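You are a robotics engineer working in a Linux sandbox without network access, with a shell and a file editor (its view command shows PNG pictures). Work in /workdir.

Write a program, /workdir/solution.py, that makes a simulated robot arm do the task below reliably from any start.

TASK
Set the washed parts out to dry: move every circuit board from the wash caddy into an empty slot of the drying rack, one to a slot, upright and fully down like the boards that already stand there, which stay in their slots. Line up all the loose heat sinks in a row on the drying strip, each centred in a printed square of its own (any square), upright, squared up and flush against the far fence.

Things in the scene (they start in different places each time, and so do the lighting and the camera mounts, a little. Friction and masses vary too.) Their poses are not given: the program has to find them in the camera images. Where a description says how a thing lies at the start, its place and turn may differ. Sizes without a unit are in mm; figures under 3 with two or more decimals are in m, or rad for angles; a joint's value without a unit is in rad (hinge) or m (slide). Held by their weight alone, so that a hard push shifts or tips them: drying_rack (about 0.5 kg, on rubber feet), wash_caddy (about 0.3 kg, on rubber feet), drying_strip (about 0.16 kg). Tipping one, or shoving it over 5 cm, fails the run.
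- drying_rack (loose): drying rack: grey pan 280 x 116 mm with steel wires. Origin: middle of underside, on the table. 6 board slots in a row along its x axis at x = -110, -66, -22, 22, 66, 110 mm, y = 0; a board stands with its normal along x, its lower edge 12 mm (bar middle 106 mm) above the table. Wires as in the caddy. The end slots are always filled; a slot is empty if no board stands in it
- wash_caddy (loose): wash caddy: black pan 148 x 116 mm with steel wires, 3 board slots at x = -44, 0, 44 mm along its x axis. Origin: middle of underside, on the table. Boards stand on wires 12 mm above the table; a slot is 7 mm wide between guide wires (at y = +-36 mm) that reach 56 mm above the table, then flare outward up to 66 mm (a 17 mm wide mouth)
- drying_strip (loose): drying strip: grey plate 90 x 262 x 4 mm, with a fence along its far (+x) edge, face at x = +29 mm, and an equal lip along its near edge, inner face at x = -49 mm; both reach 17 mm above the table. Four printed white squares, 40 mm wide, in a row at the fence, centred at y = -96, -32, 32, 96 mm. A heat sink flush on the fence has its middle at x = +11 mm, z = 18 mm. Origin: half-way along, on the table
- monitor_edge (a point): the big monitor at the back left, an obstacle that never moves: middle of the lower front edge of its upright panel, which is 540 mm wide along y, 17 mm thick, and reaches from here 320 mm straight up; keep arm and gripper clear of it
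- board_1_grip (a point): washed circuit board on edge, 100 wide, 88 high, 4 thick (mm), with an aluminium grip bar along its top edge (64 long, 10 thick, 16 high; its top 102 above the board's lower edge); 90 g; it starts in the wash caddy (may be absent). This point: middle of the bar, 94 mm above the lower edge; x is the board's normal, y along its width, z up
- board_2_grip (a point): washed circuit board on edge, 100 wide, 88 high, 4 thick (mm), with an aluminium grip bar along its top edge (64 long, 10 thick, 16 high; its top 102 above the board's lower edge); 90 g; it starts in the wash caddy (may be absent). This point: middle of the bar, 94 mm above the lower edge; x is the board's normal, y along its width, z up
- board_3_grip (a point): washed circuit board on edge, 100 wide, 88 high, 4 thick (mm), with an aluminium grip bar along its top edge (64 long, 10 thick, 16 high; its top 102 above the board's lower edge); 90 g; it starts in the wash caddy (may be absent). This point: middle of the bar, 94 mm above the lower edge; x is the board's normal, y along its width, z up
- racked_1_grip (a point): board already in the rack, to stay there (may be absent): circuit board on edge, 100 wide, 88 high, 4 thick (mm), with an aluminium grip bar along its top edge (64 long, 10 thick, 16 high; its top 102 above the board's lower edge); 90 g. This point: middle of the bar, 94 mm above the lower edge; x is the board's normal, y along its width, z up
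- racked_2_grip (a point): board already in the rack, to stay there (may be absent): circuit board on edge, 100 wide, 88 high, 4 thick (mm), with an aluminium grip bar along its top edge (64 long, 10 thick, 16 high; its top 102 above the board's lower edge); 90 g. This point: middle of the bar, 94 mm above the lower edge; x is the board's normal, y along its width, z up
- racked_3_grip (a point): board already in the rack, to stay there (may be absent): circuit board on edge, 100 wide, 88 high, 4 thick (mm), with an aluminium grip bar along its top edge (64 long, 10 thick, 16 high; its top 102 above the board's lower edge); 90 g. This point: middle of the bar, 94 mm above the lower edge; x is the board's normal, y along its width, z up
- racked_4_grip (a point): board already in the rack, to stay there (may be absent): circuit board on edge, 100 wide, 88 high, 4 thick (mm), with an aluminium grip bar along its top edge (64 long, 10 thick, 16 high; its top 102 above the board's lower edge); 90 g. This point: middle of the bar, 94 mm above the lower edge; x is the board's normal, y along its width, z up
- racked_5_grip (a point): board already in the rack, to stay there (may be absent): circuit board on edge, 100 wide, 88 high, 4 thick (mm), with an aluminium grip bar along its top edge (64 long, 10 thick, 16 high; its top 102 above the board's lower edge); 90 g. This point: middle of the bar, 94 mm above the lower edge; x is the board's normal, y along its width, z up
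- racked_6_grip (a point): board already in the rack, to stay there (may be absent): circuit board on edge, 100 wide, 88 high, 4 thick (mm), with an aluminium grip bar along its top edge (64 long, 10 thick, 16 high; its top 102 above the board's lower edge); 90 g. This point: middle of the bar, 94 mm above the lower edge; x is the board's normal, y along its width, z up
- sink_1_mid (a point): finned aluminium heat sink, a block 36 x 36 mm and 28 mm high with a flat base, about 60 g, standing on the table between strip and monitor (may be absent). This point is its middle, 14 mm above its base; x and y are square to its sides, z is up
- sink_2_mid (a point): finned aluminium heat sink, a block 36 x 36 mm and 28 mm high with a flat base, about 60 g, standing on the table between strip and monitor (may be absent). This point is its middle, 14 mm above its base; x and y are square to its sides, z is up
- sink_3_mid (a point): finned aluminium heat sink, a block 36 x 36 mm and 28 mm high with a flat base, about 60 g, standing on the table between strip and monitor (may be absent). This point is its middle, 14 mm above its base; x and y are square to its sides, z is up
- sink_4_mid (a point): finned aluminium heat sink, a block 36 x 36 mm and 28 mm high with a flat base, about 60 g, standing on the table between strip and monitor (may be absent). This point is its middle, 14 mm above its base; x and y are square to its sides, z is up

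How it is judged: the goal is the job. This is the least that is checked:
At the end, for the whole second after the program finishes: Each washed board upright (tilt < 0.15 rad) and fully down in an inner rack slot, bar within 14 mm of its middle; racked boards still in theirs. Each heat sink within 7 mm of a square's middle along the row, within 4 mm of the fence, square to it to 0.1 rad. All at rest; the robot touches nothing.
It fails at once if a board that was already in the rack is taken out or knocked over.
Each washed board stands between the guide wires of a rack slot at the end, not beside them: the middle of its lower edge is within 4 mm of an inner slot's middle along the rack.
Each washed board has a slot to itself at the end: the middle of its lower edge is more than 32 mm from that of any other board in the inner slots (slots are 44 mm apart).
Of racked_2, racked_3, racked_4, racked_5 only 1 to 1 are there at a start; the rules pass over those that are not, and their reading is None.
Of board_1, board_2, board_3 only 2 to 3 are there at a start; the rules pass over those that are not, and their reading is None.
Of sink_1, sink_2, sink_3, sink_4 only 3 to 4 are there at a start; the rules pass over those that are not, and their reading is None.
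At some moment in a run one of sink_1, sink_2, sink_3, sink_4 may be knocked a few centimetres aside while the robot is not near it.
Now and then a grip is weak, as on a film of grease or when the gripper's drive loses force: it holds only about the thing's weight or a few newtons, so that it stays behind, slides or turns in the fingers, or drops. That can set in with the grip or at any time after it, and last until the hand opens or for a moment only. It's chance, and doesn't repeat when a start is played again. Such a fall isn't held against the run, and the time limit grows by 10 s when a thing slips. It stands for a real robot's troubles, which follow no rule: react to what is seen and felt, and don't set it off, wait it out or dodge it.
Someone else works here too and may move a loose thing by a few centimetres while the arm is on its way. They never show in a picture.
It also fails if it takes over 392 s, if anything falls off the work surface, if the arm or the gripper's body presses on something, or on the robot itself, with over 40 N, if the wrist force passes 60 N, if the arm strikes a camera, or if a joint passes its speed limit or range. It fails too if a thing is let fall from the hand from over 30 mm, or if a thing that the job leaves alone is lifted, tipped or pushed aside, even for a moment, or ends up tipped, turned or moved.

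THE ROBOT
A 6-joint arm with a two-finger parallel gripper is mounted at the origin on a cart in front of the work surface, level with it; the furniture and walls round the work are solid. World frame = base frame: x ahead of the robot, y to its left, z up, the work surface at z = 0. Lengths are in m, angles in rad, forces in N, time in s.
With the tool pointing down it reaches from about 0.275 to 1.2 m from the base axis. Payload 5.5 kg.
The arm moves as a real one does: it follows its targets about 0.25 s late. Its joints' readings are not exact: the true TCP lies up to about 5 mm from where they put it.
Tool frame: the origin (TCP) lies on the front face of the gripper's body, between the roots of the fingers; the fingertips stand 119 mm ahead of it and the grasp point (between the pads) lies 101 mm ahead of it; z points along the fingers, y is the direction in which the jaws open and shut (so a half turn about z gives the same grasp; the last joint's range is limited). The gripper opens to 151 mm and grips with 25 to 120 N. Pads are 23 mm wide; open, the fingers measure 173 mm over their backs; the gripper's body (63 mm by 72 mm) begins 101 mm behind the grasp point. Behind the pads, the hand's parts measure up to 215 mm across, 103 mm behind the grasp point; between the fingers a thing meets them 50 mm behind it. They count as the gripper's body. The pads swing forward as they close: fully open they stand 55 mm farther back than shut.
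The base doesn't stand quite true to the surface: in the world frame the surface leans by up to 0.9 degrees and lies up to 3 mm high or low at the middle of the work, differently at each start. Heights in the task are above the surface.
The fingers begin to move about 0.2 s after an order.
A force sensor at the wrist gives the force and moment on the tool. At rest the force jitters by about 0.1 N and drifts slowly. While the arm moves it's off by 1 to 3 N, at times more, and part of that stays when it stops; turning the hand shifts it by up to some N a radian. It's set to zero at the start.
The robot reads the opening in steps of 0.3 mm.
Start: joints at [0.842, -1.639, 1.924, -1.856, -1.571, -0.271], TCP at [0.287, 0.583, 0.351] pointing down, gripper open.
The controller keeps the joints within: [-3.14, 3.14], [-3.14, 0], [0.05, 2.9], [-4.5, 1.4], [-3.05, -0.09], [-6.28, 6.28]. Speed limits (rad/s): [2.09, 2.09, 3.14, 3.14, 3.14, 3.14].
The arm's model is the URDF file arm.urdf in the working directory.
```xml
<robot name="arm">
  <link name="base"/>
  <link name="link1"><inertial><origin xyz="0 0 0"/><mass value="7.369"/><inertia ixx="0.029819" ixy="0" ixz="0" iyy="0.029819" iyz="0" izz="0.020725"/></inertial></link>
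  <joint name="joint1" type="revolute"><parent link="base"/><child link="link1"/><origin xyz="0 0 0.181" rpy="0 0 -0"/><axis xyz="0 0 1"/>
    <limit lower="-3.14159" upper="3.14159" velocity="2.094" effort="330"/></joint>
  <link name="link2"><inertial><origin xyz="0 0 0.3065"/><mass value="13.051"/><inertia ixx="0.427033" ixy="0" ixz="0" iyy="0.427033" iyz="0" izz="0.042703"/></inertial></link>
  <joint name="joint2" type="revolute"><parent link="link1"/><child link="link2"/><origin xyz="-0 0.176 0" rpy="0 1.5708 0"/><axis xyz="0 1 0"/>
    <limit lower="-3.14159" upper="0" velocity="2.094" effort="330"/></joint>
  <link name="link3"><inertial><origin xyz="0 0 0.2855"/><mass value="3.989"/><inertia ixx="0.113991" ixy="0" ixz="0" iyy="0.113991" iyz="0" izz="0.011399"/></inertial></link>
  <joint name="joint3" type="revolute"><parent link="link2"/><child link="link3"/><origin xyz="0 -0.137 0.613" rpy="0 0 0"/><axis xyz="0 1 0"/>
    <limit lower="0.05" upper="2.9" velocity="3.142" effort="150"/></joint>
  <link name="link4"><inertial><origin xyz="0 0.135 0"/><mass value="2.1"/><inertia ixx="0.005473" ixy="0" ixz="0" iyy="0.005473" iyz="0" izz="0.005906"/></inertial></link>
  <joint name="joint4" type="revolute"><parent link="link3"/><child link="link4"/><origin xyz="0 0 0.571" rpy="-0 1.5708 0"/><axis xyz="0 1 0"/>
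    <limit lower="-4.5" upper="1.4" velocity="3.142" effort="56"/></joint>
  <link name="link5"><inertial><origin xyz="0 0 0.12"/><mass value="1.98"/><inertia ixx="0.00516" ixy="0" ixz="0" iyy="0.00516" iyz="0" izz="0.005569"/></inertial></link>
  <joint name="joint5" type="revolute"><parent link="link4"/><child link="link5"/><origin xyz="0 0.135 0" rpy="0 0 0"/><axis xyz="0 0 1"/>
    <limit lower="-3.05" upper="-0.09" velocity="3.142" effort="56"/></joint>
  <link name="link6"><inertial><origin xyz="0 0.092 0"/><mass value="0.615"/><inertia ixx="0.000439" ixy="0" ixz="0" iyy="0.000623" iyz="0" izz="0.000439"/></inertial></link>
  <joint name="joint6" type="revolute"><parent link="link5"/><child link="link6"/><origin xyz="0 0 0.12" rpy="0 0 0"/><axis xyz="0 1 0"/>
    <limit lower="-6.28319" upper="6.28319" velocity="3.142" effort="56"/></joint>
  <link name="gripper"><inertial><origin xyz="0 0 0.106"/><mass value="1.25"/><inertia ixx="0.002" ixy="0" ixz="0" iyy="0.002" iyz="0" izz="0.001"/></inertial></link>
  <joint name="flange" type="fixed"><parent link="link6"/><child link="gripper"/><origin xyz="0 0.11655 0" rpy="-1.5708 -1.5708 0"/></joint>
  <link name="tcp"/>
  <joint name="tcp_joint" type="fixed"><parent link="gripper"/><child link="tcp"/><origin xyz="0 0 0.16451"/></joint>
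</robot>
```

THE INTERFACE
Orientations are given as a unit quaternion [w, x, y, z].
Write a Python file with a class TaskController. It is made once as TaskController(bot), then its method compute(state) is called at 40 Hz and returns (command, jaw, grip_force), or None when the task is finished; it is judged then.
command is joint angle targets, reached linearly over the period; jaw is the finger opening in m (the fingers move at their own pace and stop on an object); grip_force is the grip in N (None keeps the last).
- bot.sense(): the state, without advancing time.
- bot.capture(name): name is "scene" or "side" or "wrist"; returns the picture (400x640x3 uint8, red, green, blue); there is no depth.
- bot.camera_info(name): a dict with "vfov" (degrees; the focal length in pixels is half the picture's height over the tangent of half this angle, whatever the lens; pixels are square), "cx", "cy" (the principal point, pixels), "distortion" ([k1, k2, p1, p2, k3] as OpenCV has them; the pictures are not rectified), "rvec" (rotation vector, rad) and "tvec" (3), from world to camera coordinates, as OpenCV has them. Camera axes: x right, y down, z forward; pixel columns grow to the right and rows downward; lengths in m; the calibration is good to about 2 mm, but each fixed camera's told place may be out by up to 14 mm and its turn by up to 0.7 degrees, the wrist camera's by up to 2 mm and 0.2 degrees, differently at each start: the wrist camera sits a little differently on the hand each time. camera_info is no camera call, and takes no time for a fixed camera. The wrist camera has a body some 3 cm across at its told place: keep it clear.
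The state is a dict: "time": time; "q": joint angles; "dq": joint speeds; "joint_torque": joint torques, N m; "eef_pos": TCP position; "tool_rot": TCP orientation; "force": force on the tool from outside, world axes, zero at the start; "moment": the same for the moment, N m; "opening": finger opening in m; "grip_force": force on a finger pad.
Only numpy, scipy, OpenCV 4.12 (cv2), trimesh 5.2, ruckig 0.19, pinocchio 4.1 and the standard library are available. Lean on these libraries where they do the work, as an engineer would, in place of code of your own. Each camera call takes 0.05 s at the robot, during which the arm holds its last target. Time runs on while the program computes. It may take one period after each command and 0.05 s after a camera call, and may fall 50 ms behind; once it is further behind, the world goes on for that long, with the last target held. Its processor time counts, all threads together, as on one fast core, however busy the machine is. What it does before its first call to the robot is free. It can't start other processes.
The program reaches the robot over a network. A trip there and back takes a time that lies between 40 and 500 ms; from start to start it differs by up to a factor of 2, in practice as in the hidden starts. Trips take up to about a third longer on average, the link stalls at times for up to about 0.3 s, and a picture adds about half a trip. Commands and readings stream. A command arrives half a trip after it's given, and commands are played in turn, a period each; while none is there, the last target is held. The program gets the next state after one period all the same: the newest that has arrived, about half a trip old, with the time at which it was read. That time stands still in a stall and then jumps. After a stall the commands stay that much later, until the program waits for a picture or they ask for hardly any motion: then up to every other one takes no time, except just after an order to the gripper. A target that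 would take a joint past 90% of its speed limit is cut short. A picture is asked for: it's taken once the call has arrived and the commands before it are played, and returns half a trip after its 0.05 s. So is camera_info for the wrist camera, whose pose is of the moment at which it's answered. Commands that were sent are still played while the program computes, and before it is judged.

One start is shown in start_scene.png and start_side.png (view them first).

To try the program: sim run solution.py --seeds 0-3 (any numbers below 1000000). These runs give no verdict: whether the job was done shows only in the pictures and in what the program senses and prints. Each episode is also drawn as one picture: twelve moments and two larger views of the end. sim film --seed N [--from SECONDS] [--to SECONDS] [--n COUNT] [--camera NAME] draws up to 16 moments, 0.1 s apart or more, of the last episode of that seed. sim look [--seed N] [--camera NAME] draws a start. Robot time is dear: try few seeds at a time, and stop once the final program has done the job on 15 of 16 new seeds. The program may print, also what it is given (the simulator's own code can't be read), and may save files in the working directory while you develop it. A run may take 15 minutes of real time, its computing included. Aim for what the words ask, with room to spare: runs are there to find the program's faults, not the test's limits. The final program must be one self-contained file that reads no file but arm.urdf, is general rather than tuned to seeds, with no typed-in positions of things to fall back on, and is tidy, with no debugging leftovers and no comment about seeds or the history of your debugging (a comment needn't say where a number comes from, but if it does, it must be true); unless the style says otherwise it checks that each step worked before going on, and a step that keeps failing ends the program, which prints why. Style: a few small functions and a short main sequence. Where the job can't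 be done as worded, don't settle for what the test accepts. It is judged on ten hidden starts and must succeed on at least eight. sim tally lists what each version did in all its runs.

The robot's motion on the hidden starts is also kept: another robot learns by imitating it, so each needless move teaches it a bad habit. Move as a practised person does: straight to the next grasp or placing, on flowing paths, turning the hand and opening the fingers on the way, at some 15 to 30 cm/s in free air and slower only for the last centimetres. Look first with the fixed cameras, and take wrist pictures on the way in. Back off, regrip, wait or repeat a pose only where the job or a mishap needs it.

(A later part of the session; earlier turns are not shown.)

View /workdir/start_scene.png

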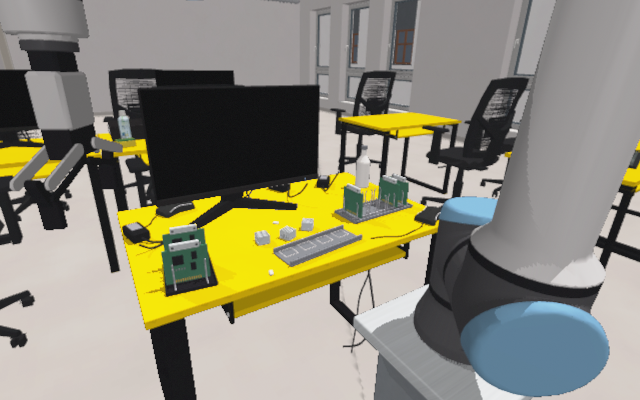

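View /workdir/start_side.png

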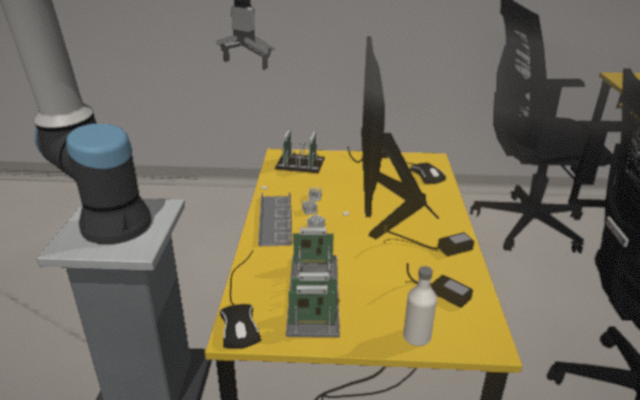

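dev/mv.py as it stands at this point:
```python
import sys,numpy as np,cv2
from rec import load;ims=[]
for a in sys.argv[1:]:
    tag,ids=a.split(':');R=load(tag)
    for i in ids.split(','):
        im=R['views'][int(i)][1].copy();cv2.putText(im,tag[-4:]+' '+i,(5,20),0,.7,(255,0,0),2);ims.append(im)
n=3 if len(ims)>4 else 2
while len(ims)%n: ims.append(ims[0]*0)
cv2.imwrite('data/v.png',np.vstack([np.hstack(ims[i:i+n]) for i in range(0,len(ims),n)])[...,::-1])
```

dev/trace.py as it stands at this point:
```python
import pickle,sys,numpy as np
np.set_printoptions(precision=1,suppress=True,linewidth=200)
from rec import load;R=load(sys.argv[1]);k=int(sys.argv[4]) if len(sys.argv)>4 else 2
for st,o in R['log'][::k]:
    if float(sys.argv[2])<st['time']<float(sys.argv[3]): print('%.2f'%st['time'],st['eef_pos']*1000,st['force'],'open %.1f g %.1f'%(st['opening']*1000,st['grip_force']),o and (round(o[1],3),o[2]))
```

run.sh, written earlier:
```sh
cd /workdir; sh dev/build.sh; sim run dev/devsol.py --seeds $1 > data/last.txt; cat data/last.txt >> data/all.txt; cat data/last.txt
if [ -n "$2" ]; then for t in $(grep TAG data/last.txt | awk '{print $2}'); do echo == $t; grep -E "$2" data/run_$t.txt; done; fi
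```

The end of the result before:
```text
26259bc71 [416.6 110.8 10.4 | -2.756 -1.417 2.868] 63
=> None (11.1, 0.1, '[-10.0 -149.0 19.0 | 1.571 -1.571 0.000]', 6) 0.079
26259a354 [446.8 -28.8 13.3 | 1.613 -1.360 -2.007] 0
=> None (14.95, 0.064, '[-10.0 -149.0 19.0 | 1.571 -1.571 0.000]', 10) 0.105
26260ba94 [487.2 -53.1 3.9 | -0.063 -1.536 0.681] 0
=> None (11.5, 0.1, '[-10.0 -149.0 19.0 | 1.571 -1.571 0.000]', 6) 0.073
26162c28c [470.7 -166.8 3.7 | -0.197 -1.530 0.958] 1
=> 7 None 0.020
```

```bash
cd /workdir; echo "('board',1.0,2.8)" > dev/drop.txt; sh dev/run.sh 12-15 'STEP|MISH|Trace|Error|fallen|grip|put|held' | awk '/^ *[0-9.]+ /{if($1>36||$1<6)next}1'| cut -c1-200
```

```text
seed 12: stopped at 13.55 s: the force at the wrist passed 60 N (13.55 s, 1.4 s of it while the program computed)
  peaks (forces smoothed over 0.04 s; joint_speed as a share of its limit): {'wrist_N': 61.27, 'joint_speed': 0.48}
  printed:
    TAG 266950a6a
    drop at 6.586108851662546
    7.5 s: a board slipped out of the fingers
seed 13: stopped at 83.35 s: the force at the wrist passed 60 N (83.35 s, 6.57 s of it while the program computed)
  peaks (forces smoothed over 0.04 s; joint_speed as a share of its limit): {'wrist_N': 61.41, 'joint_speed': 0.56}; upsets: ['sink_1 was moved 32 mm at 7.5 s', 'sink_1 knocked at 49.9 s']
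  printed:
    TAG 26695dc28
    drop at 7.071836735689518
    8.2 s: a board slipped out of the fingers
seed 14: stopped at 90.80 s: the arm or the gripper's body pressed on something with over 40 N (gripper body/arm wrist3 on monitor_8_c0) (90.8 s, 6.02 s of it while the program computed)
  peaks (forces smoothed over 0.04 s; joint_speed as a share of its limit): {'wrist_N': 83.12, 'joint_speed': 0.53}; upsets: ['sink_4 knocked at 49.1 s']
  printed:
    TAG 26695d2df
    drop at 8.030438100426494
    9.5 s: a board slipped out of the fingers
    13.5 s: the fingers have no room round the fallen board
seed 15: ran (65.92 s, 7.48 s of it while the program computed)
  peaks (forces smoothed over 0.04 s; joint_speed as a share of its limit): {'wrist_N': 5.75, 'joint_speed': 0.55}; upsets: ['sink_3 knocked at 52.6 s']
  printed:
    TAG 266952311
    drop at 5.842037395279829
    6.6 s: a board slipped out of the fingers
    10.6 s: the fingers have no room round the fallen board
    Stopped: too many mishaps, the last being that the fingers have no room round the fallen board
seed 12 drawn, picture: /workdir/pics/film_44_12.png
seed 13 drawn, picture: /workdir/pics/film_44_13.png
seed 14 drawn, picture: /workdir/pics/film_44_14.png
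seed 15 drawn, picture: /workdir/pics/film_44_15.png
== 266950a6a
   7.5 MISHAP a board slipped out of the fingers
   7.5 STEP hunt_board
   8.6   fallen [514.7 105.4 12.6 | -1.587 -1.146 -3.072] 0.823 flat [514.3 107.3 7.2 | 0.024 -1.523 1.760] 0.675
   8.6 STEP fetch_fallen_board
  10.7   fallen [510.0 102.1 33.5 | -1.254 -1.124 2.849] 0.814 flat [519.0 99.4 7.6 | -0.034 -1.522 1.593] 0.342
  13.4 grip True False 11 0.096 [-4.328  7.021 44.442] [488.8 157.7 122.2 | -2.993 0.423 -3.085]
== 26695dc28
   8.2 MISHAP a board slipped out of the fingers
   8.2 STEP hunt_board
   9.3   fallen [476.3 90.9 11.0 | -2.655 -1.415 -3.127] 0.987 flat [475.6 91.3 8.0 | 0.053 -1.537 0.459] 0.736
   9.3 STEP fetch_fallen_board
  11.1   fallen [477.1 90.2 14.0 | -2.658 -1.444 -3.125] 0.999 flat [477.1 90.5 7.7 | 0.029 -1.537 0.483] 0.705
  15.0 grip True True 12 0.100 [ 2.614  1.456 12.964] [502.0 110.6 116.7 | -3.029 -0.059 -1.073]
  18.1 put True [ 1.776 -2.083 -0.578] 0.100 63.623
  18.6 STEP fetch_fallen_board
  20.0   fallen [481.8 239.6 23.7 | 0.403 -1.551 -2.305] 0.996 flat [482.4 238.4 7.7 | 0.023 -1.536 -1.927] 0.634
  23.9 grip True True 7 0.061 [3.502 0.676 5.496] [504.7 308.2 109.5 | -3.131 -0.768 -1.909]
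  23.9 STEP rack_board
  27.0   held [0.2 0.7 0.1 | 0.032 0.007 0.013]1.00 [0.0 -0.6 1.2 | 0.002 0.002 -0.001]1.00 [-1.2 -0.6 2.3 | 0.002 0.025 -0.001]0.78
  31.0 put True [ 0.343  1.3   -1.547] 0.061 53.669
  31.5 STEP fetch_board
== 26695d2df
   9.0 MISHAP a board slipped out of the fingers
   9.0 STEP hunt_board
  10.3   fallen [829.9 93.7 61.6 | 0.059 -0.960 -2.433] 0.568 flat [837.6 99.9 5.5 | 0.223 -1.540 -2.598] 0.405
  10.3 STEP fetch_fallen_board
  13.1   fallen [781.3 338.0 85.8 | 0.106 -0.887 -2.657] 0.778 flat [767.3 326.5 3.5 | 0.240 -1.537 -2.949] 0.129
  13.1 MISHAP the fingers have no room round the fallen board
  13.1 STEP fetch_board
  18.6 grip True True 0 0.009 [-0.334 -0.142  1.987] [518.5 400.2 204.0 | 3.140 0.009 1.643]
  18.6 STEP rack_board
  22.2   held [0.3 -0.9 0.0 | -0.000 -0.000 0.000]0.85 [-0.0 -0.8 1.0 | -0.000 -0.000 0.000]0.85 [-5.3 0.3 18.2 | 0.000 0.022 -0.000]0.88
  24.5 put True [ 0.343  0.543 -1.119] 0.009 26.445
  25.0 STEP fetch_board
  30.5 grip True True 0 0.009 [ 0.288 -0.201  2.279] [431.6 392.7 203.8 | 3.140 0.008 1.642]
  30.5 STEP rack_board
  34.0   held [0.1 -0.2 0.0 | -0.000 -0.000 -0.000]0.83 [-0.0 -0.2 0.7 | -0.001 -0.000 -0.000]0.83 [-0.2 -0.2 0.6 | -0.001 -0.011 0.000]0.86
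== 266952311
   6.6 MISHAP a board slipped out of the fingers
   6.6 STEP hunt_board
   8.1   fallen [718.9 66.4 94.6 | -0.173 -0.421 -0.678] 0.593 flat [700.1 57.1 4.7 | -0.006 -1.536 -0.730] 0.345
   8.1 STEP fetch_fallen_board
  10.2   fallen [733.9 20.5 105.1 | 0.016 0.018 -0.606] 0.707 flat [749.0 -21.8 4.5 | -0.002 -1.536 1.915] 0.042
  10.2 MISHAP the fingers have no room round the fallen board
  10.2 STEP fetch_board
  15.3 grip True True 0 0.009 [-0.565 -0.251  3.114] [493.3 385.9 208.8 | 3.141 -0.003 1.509]
  15.3 STEP rack_board
  18.8   held [0.2 -3.0 0.0 | -0.001 -0.000 -0.000]0.85 [-0.0 -3.0 0.8 | -0.001 -0.000 -0.000]0.85 [-7.3 -1.9 24.4 | -0.000 0.035 -0.000]0.88
  21.0 put True [-1.624 -0.63  -1.046] 0.009 26.157
  21.4 STEP check_rack
  22.6 STEP fetch_sink
  26.5 grip True True 0 0.035 [-9.163 -0.587 19.365] [558.8 -25.4 121.8 | 3.136 0.006 3.000]
  26.5 STEP line_up_sink
  27.6   held [0.8 -0.7 0.0 | 0.000 -0.001 -0.000]1.00 [0.0 -0.7 1.6 | 0.000 -0.001 -0.000]1.00 [-0.1 -0.8 1.6 | 0.000 -0.018 -0.000]1.00
  29.5 put True [-1.693 -1.302 -0.142] 0.035 25.968
  29.9 STEP fetch_sink
  33.5 grip True True 0 0.035 [-8.444 -3.127 19.324] [564.0 94.8 122.2 | 3.135 0.009 -2.672]
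  33.5 STEP line_up_sink
  34.7   held [0.0 -0.8 -0.0 | 0.000 -0.001 -0.000]1.00 [0.0 -0.8 0.1 | 0.000 -0.001 -0.000]1.00 [-0.0 -0.8 0.1 | 0.000 -0.009 -0.000]1.00
```

```bash
cd /workdir; python dev/mv.py 266950a6a:3,4 26695dc28:5,-3,-2,-1 26695d2df:3,4,-1 266952311:3,4,-1; grep -vE 'rises|CPU|look lag|around|route' data/run_26695dc28.txt | awk '$1>64' | cut -c1-250; tail -12 data/run_26695d2df.txt | cut -c1-250
```

View /workdir/data/v.png

```text
  65.2 put True [ 2.067 -1.44  -1.244] 0.035 26.017
  65.9 STEP fetch_sink
  67.2 VIEW 16
  67.2   fins 0.6635723 10 -101 1.571
  67.2   sink False [583.1 78.8 16.5 | -0.002 -0.001 1.797] 0.997 235
  67.2   sinks [583.1 78.8 16.5 | -0.002 -0.001 1.797] [506.8 3.4 18.2 | 0.005 0.000 1.642] [502.5 71.5 19.4 | -0.004 0.000 1.644]
  69.6 grip True True 0 0.035 [ 5.924 -2.107  3.439] [583.0 78.6 125.0 | 3.140 0.002 -2.915]
  69.6 STEP line_up_sink
  70.8 VIEW 17
  70.8   held [-0.1 0.1 0.0 | 0.000 -0.000 -0.000]0.98 [-0.0 0.1 -0.1 | 0.000 -0.000 -0.000]0.98 [-0.9 0.2 1.7 | -0.000 -0.004 0.000]0.98
  70.8   fins 0.8582473 11 -32 1.571
  70.8   fins 0.7803372 10 -99 1.571
  70.8   sinks [507.1 3.8 17.7 | 0.012 0.001 1.640] [502.9 72.0 18.9 | 0.002 0.001 1.642]
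  70.8 strip [489.8 103.2 1.9 | -0.001 -0.006 0.070] 0.957 []
  72.9 put True [ 2.396 -1.812 -0.541] 0.035 26.163
  73.4 STEP fetch_fallen_board
  75.5 VIEW 18
  75.5   fallen [580.4 -159.4 103.1 | -0.090 -0.049 -1.362] 0.506 flat [619.6 -135.2 6.8 | -0.038 -1.535 -2.376] 0.249
  75.5   fins 0.57693624 17 -100 1.571
  75.5   fins 0.40550405 15 -63 1.466
  75.5   sinks [505.8 3.8 17.7 | 0.012 0.001 1.637] [501.8 72.0 18.9 | 0.002 0.001 1.639] [497.6 135.9 20.0 | -0.006 0.001 1.637]
  75.5 MISHAP the fingers have no room round the fallen board
  75.5 STEP fetch_fallen_board
  77.1 VIEW 19
  77.1   fallen [565.4 -201.1 119.1 | -0.214 -0.314 1.800] 0.468 flat [568.8 -232.8 6.7 | 0.013 -1.537 1.481] 0.449
  77.1 MISHAP the fallen board is not where it was
  77.1 STEP hunt_board
  78.8 VIEW 20
  78.8 rack [573.2 -239.5 1.6 | -0.001 -0.001 1.479] 0.927 was [573.2 -239.5 1.4 | 0.002 -0.001 1.479] [(0.91, 150, True), (0.96, 163, False), (0.8, 149, True), (0.11, 145, False), (0.29, 161, False), (0.82, 167, True)]
  78.8    boards {1: '[5.6 -5.0 -0.1 | 0.001 0.065 0.002]', 0: '[5.9 -2.6 -0.1 | 0.001 0.085 -0.001]', 5: '[4.3 -0.6 -0.1 | -0.000 0.023 0.007]', 2: '[5.0 -0.8 -0.1 | -0.000 0.059 0.004]'}
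  78.8   fallen [590.3 -209.0 103.5 | 0.175 -0.702 1.791] 0.492 flat [605.8 -215.2 6.9 | -0.016 -1.537 2.115] 0.238
  78.8 STEP fetch_fallen_board
  80.6 VIEW 21
  80.6   fallen [561.6 -159.2 68.8 | 0.676 -0.498 -1.766] 0.554 flat [560.6 -147.4 7.1 | 0.022 -1.535 -0.865] 0.298
  80.6   fins 0.6242709 11 -100 1.571
  80.6   fins 0.3966254 13 -54 1.676
  80.6   sinks [505.8 3.2 17.7 | 0.012 0.001 1.636] [501.9 71.4 18.9 | 0.002 0.001 1.638] [497.7 135.4 20.0 | -0.006 0.001 1.636]
  86.4 STEP fetch_fallen_board
  86.4 route 0.000 0.027
  86.4 CPU 0.33
  89.2 look lag 0.05 [610.0 81.8 310.3 | -3.142 -0.000 -3.142]
  89.2 VIEW 25
  89.2   around caddy 0.949 29 [-1.6 0.4 -0.0 | 0.000 -0.000 0.001]
  89.2   around rack 0.985 66 [0.3 1.8 0.1 | 0.000 0.000 0.001]
  89.2   around strip 0.000 0 [0.0 0.0 0.0 | 0.000 0.000 -0.000]
  89.2   fallen [794.7 355.0 60.7 | -0.235 -0.907 -2.229] 0.546 flat [797.6 366.9 4.5 | 0.282 -1.534 -2.750] 0.147
  89.2   sinks [448.3 84.5 13.6 | -0.010 0.008 1.467] [435.7 -42.4 16.3 | -0.008 0.009 1.466] [442.5 21.4 16.6 | -0.010 0.010 1.466]
  89.2 route 0.170 -0.067
  89.2 CPU 0.25
```

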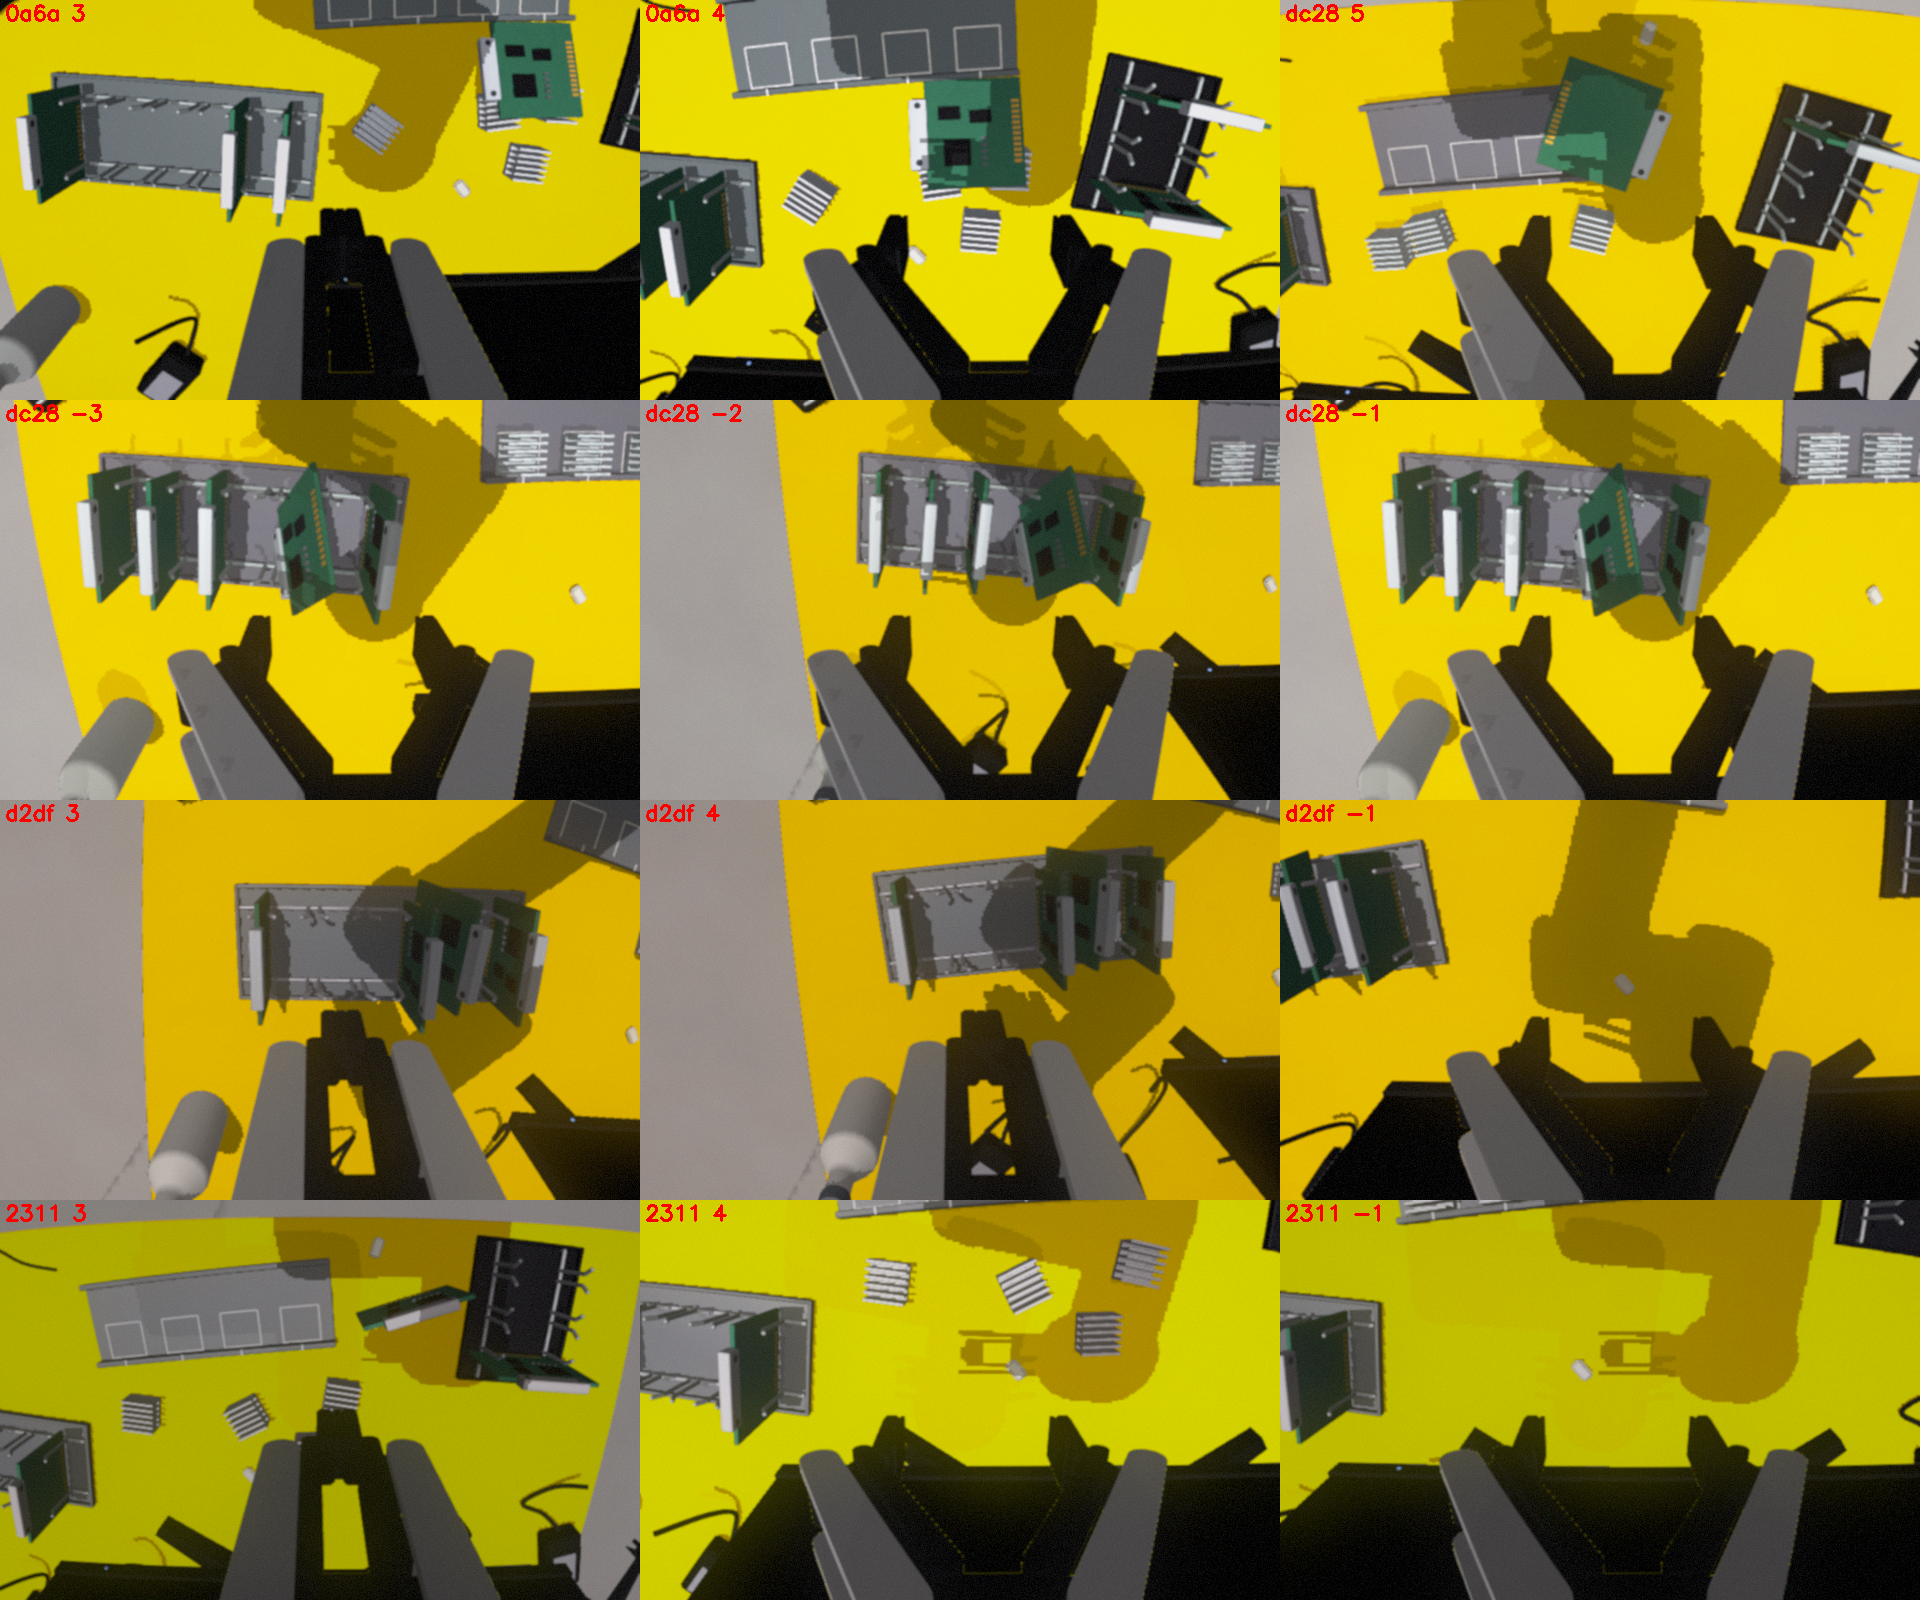

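```bash
cd /workdir; grep -vE 'rises|CPU|look lag|around' data/run_26695dc28.txt | awk '$1>23 && $1<50' | cut -c1-280; sim film --seed 13 --from 27 --to 33 --n 12 --camera side
```

```text
  23.9 grip True True 7 0.061 [3.502 0.676 5.496] [504.7 308.2 109.5 | -3.131 -0.768 -1.909]
  23.9 STEP rack_board
  23.9 route 0.000 0.030
  27.0 VIEW 6
  27.0   held [0.2 0.7 0.1 | 0.032 0.007 0.013]1.00 [0.0 -0.6 1.2 | 0.002 0.002 -0.001]1.00 [-1.2 -0.6 2.3 | 0.002 0.025 -0.001]0.78
  27.0 rack [574.0 -251.5 1.3 | 0.001 -0.000 1.496] 1.000 was [577.7 -254.6 0.0 | 0.000 -0.000 1.499] [(0.9, 154, True), (0.0, 0, None), (0.0, 0, None), (0.0, 0, None), (0.21, 135, False), (0.82, 165, True)]
  27.0    boards {0: '[0.6 -1.5 -0.1 | 0.000 0.020 -0.007]', 5: '[-0.6 -0.7 -0.2 | -0.002 -0.039 0.007]', 1: '[-0.0 0.1 0.5 | -0.001 -0.000 -0.000]'}
  27.0 route 0.000 0.030
  31.0 put True [ 0.343  1.3   -1.547] 0.061 53.669
  31.5 STEP fetch_board
  31.5 route 0.000 0.019
  34.8 VIEW 7
  34.8 caddy [515.1 406.1 2.3 | 0.003 -0.000 -0.214] 0.926 was [513.2 406.4 2.2 | 0.001 0.000 -0.215] [(0.95, 155, True), (0.12, 143, False), (0.13, 167, False)]
  34.8    boards {0: '[0.1 -1.6 -0.1 | 0.000 -0.002 0.001]'}
  34.8 route 0.000 0.020
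  37.0 grip True True 0 0.009 [ 0.473 -0.447  2.529] [471.7 413.2 209.2 | 3.141 -0.003 1.357]
  37.0 STEP rack_board
  37.0 route 0.000 0.023
  40.5 VIEW 8
  40.5   held [-0.1 -0.2 0.0 | -0.001 -0.000 -0.000]0.82 [-0.0 -0.2 -0.2 | -0.001 -0.000 -0.000]0.82 [-3.5 0.5 9.9 | -0.001 -0.008 -0.000]0.73
  40.5 rack [573.8 -240.3 1.2 | 0.002 -0.002 1.481] 0.881 was [574.0 -251.5 1.3 | 0.001 -0.000 1.496] [(0.87, 157, True), (0.9, 152, True), (0.2, 157, False), (0.18, 42, None), (0.22, 164, False), (0.83, 166, True)]
  40.5    boards {5: '[4.9 -0.2 -0.1 | -0.002 0.035 0.011]', 0: '[5.9 -2.3 -0.1 | -0.000 0.095 -0.003]', 1: '[6.0 -4.5 -0.1 | 0.001 0.085 -0.003]'}
  43.0 put True [ 2.33  -1.849 -0.817] 0.009 26.203
  43.5 STEP hunt_board
  43.5 route 0.000 0.017
  44.8 VIEW 9
  44.8 rack [573.0 -239.3 1.3 | -0.001 -0.002 1.479] 0.921 was [573.0 -239.4 1.2 | 0.002 -0.002 1.479] [(0.91, 150, True), (0.96, 129, True), (0.8, 149, True), (0.1, 141, False), (0.3, 161, False), (0.83, 167, True)]
  44.8    boards {5: '[4.4 -0.6 -0.1 | 0.000 0.024 0.007]', 0: '[5.9 -2.6 -0.1 | 0.001 0.084 -0.003]', 1: '[5.6 -5.0 -0.1 | 0.001 0.066 0.001]', 2: '[5.0 -0.8 -0.1 | -0.000 0.058 0.005]'}
  44.8   fallen [600.7 -218.3 76.6 | 0.346 -0.740 1.600] 0.468 flat [602.8 -228.9 6.7 | -0.014 -1.537 2.008] 0.379
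  44.8 STEP fetch_fallen_board
  44.8 route 0.000 0.028
  46.5 VIEW 10
  46.5   fallen [570.6 -144.6 13.3 | 0.842 -1.108 -1.841] 0.505 flat [573.0 -141.7 6.8 | 0.017 -1.534 -1.042] 0.362
  46.5   sinks [568.8 185.4 16.4 | 0.000 0.000 1.300] [573.0 20.1 16.2 | -0.002 -0.001 1.797] [594.9 -27.2 14.0 | 0.000 0.000 0.300]
  46.5 MISHAP the fingers have no room round the fallen board
  46.5 STEP check_rack
  46.5 route 0.000 0.028
  48.9 VIEW 11
  48.9 rack [573.9 -239.8 1.3 | 0.002 -0.002 1.479] 0.963 was [573.9 -239.9 1.4 | -0.001 -0.002 1.479] [(0.86, 168, True), (0.89, 161, True), (0.69, 138, True), (0.25, 126, False), (0.23, 107, False), (0.88, 88, True)]
  48.9    boards {0: '[6.0 -2.1 -0.2 | -0.002 0.102 -0.003]', 1: '[6.0 -4.4 -0.1 | -0.001 0.091 -0.007]', 2: '[6.0 -0.1 -0.1 | -0.000 0.081 -0.003]', 5: '[5.1 -0.1 -0.0 | -0.002 0.044 0.004]'}
  48.9   sink False [590.5 -25.1 15.2 | -0.002 -0.003 1.649] 0.954 190
  48.9   sink False [571.4 20.2 15.2 | -0.002 -0.002 1.796] 0.934 211
  48.9   sinks [590.5 -25.1 15.2 | -0.002 -0.003 1.649] [571.4 20.2 15.2 | -0.002 -0.002 1.796] [568.8 185.4 16.4 | 0.000 0.000 1.300]
  48.9 STEP fetch_sink
  48.9 route 0.000 0.028
picture: /workdir/pics/part_6_13.png
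```

View /workdir/pics/part_6_13.png

```bash
cd /workdir; python dev/mv.py 26695dc28:3,6,8,9; python dev/trace.py 26695dc28 29.5 32.8 5
```

View /workdir/data/v.png

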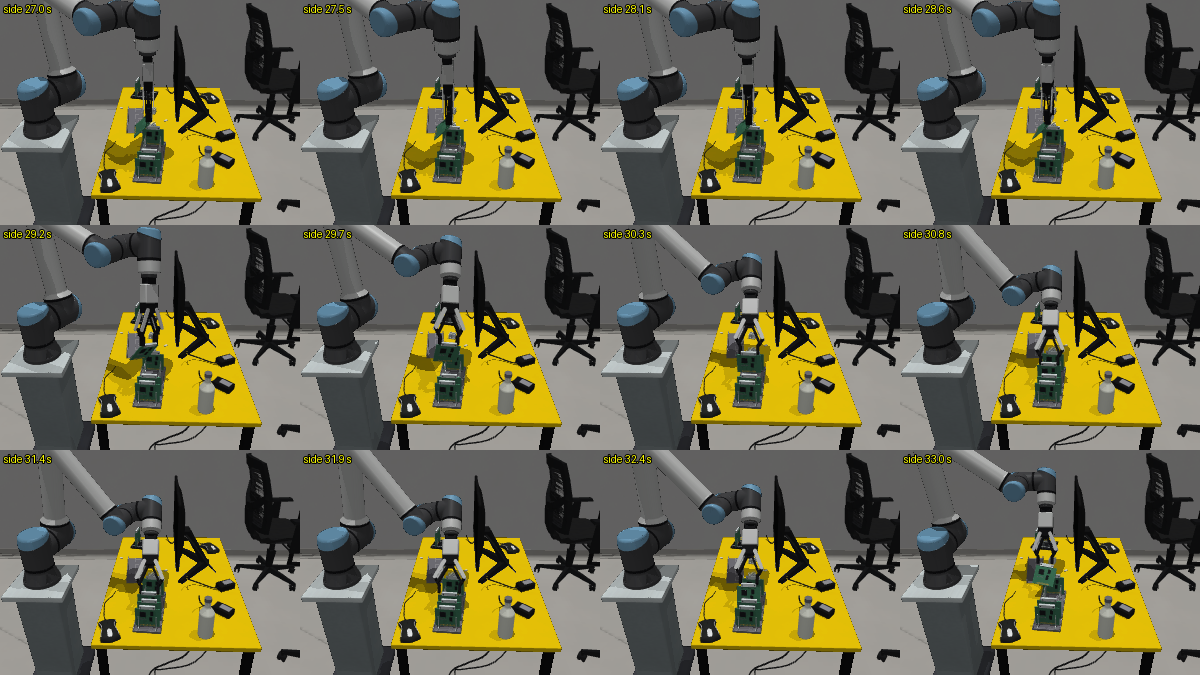

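```text
29.55 [ 575.5 -212.9  321.6] [ 0.8 -0.7 -0.7] open 61.2 g 53.6 (0.0, 50.0)
29.68 [ 575.4 -205.7  317.4] [ 0.5 -0.1 -0.6] open 61.2 g 53.7 (0.0, 50.0)
29.80 [ 575.3 -199.8  313.3] [-0.2  1.  -0.3] open 61.2 g 53.7 (0.0, 50.0)
29.94 [ 575.3 -193.6  306.2] [0.1 1.6 0.2] open 61.2 g 53.7 (0.0, 50.0)
30.05 [ 575.4 -190.4  296.3] [-0.4  1.7 -0.2] open 61.2 g 53.7 (0.0, 50.0)
30.19 [ 575.3 -188.8  277. ] [ 0.4  1.6 -0.2] open 61.2 g 53.7 (0.0, 50.0)
30.32 [ 575.2 -188.6  258.5] [ 0.3  0.9 -1.4] open 61.2 g 53.7 (0.0, 50.0)
30.44 [ 575.1 -188.6  242.8] [ 0.7  1.1 -2.1] open 61.2 g 53.7 (0.0, 50.0)
30.57 [ 575.  -188.6  229.8] [ 0.5  1.4 -1.1] open 61.2 g 53.7 (0.0, 50.0)
30.69 [ 575.  -188.6  217.7] [-0.2  0.7 -1.2] open 61.2 g 53.7 (0.0, 50.0)
30.79 [ 575.  -188.6  208.6] [ 0.3  0.4 -1.5] open 61.2 g 53.7 (0.0, 50.0)
30.94 [ 574.9 -188.6  197.2] [ 0.2  1.  -1.6] open 61.2 g 53.7 (0.0, 50.0)
31.07 [ 574.8 -188.6  190.7] [ 0.6  0.6 -1.3] open 61.2 g 53.7 (0.076, 50.0)
31.18 [ 574.8 -188.6  187.3] [ 0.4  1.  -1.4] open 61.2 g 53.7 (0.076, 50.0)
31.31 [ 574.9 -188.6  186.1] [ 0.4  1.  -1.3] open 61.2 g 53.7 (0.076, 50.0)
31.43 [ 574.9 -188.6  185.9] [ 0.3  1.  -1.2] open 61.2 g 53.7 (0.076, 50.0)
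31.56 [ 574.9 -188.6  185.9] [ 0.4  1.  -0.1] open 75.8 g 0.0 (0.029, 50.0)
31.69 [ 574.9 -188.6  186. ] [ 0.2  1.1 -0.2] open 76.1 g 0.0 (0.029, 50.0)
31.81 [ 574.9 -188.6  186. ] [ 0.3  0.9 -0.2] open 76.1 g 0.0 (0.029, 50.0)
31.93 [ 574.9 -188.6  186.2] [ 0.1  1.3 -0.7] open 76.1 g 0.0 (0.029, 50.0)
32.05 [ 574.9 -188.6  189.2] [ 1.1  0.9 -1.5] open 65.8 g 0.1 (0.029, 50.0)
32.18 [ 574.9 -187.8  199.9] [ 0.7  0.6 -1.6] open 59.7 g 53.3 (0.029, 50.0)
32.32 [ 574.1 -180.2  215.3] [ 0.9 -0.7 -1.4] open 59.7 g 53.5 (0.029, 50.0)
32.42 [ 571.9 -164.7  225.3] [ 1.3 -2.7 -0.8] open 59.7 g 54.2 (0.029, 50.0)
32.56 [ 567.4 -135.6  232. ] [ 1.6 -2.3  1.6] open 59.7 g 53.8 (0.029, 50.0)
32.68 [ 562.1 -104.5  235.7] [ 0.8 -0.4  0.5] open 59.7 g 54.2 (0.029, 50.0)
```

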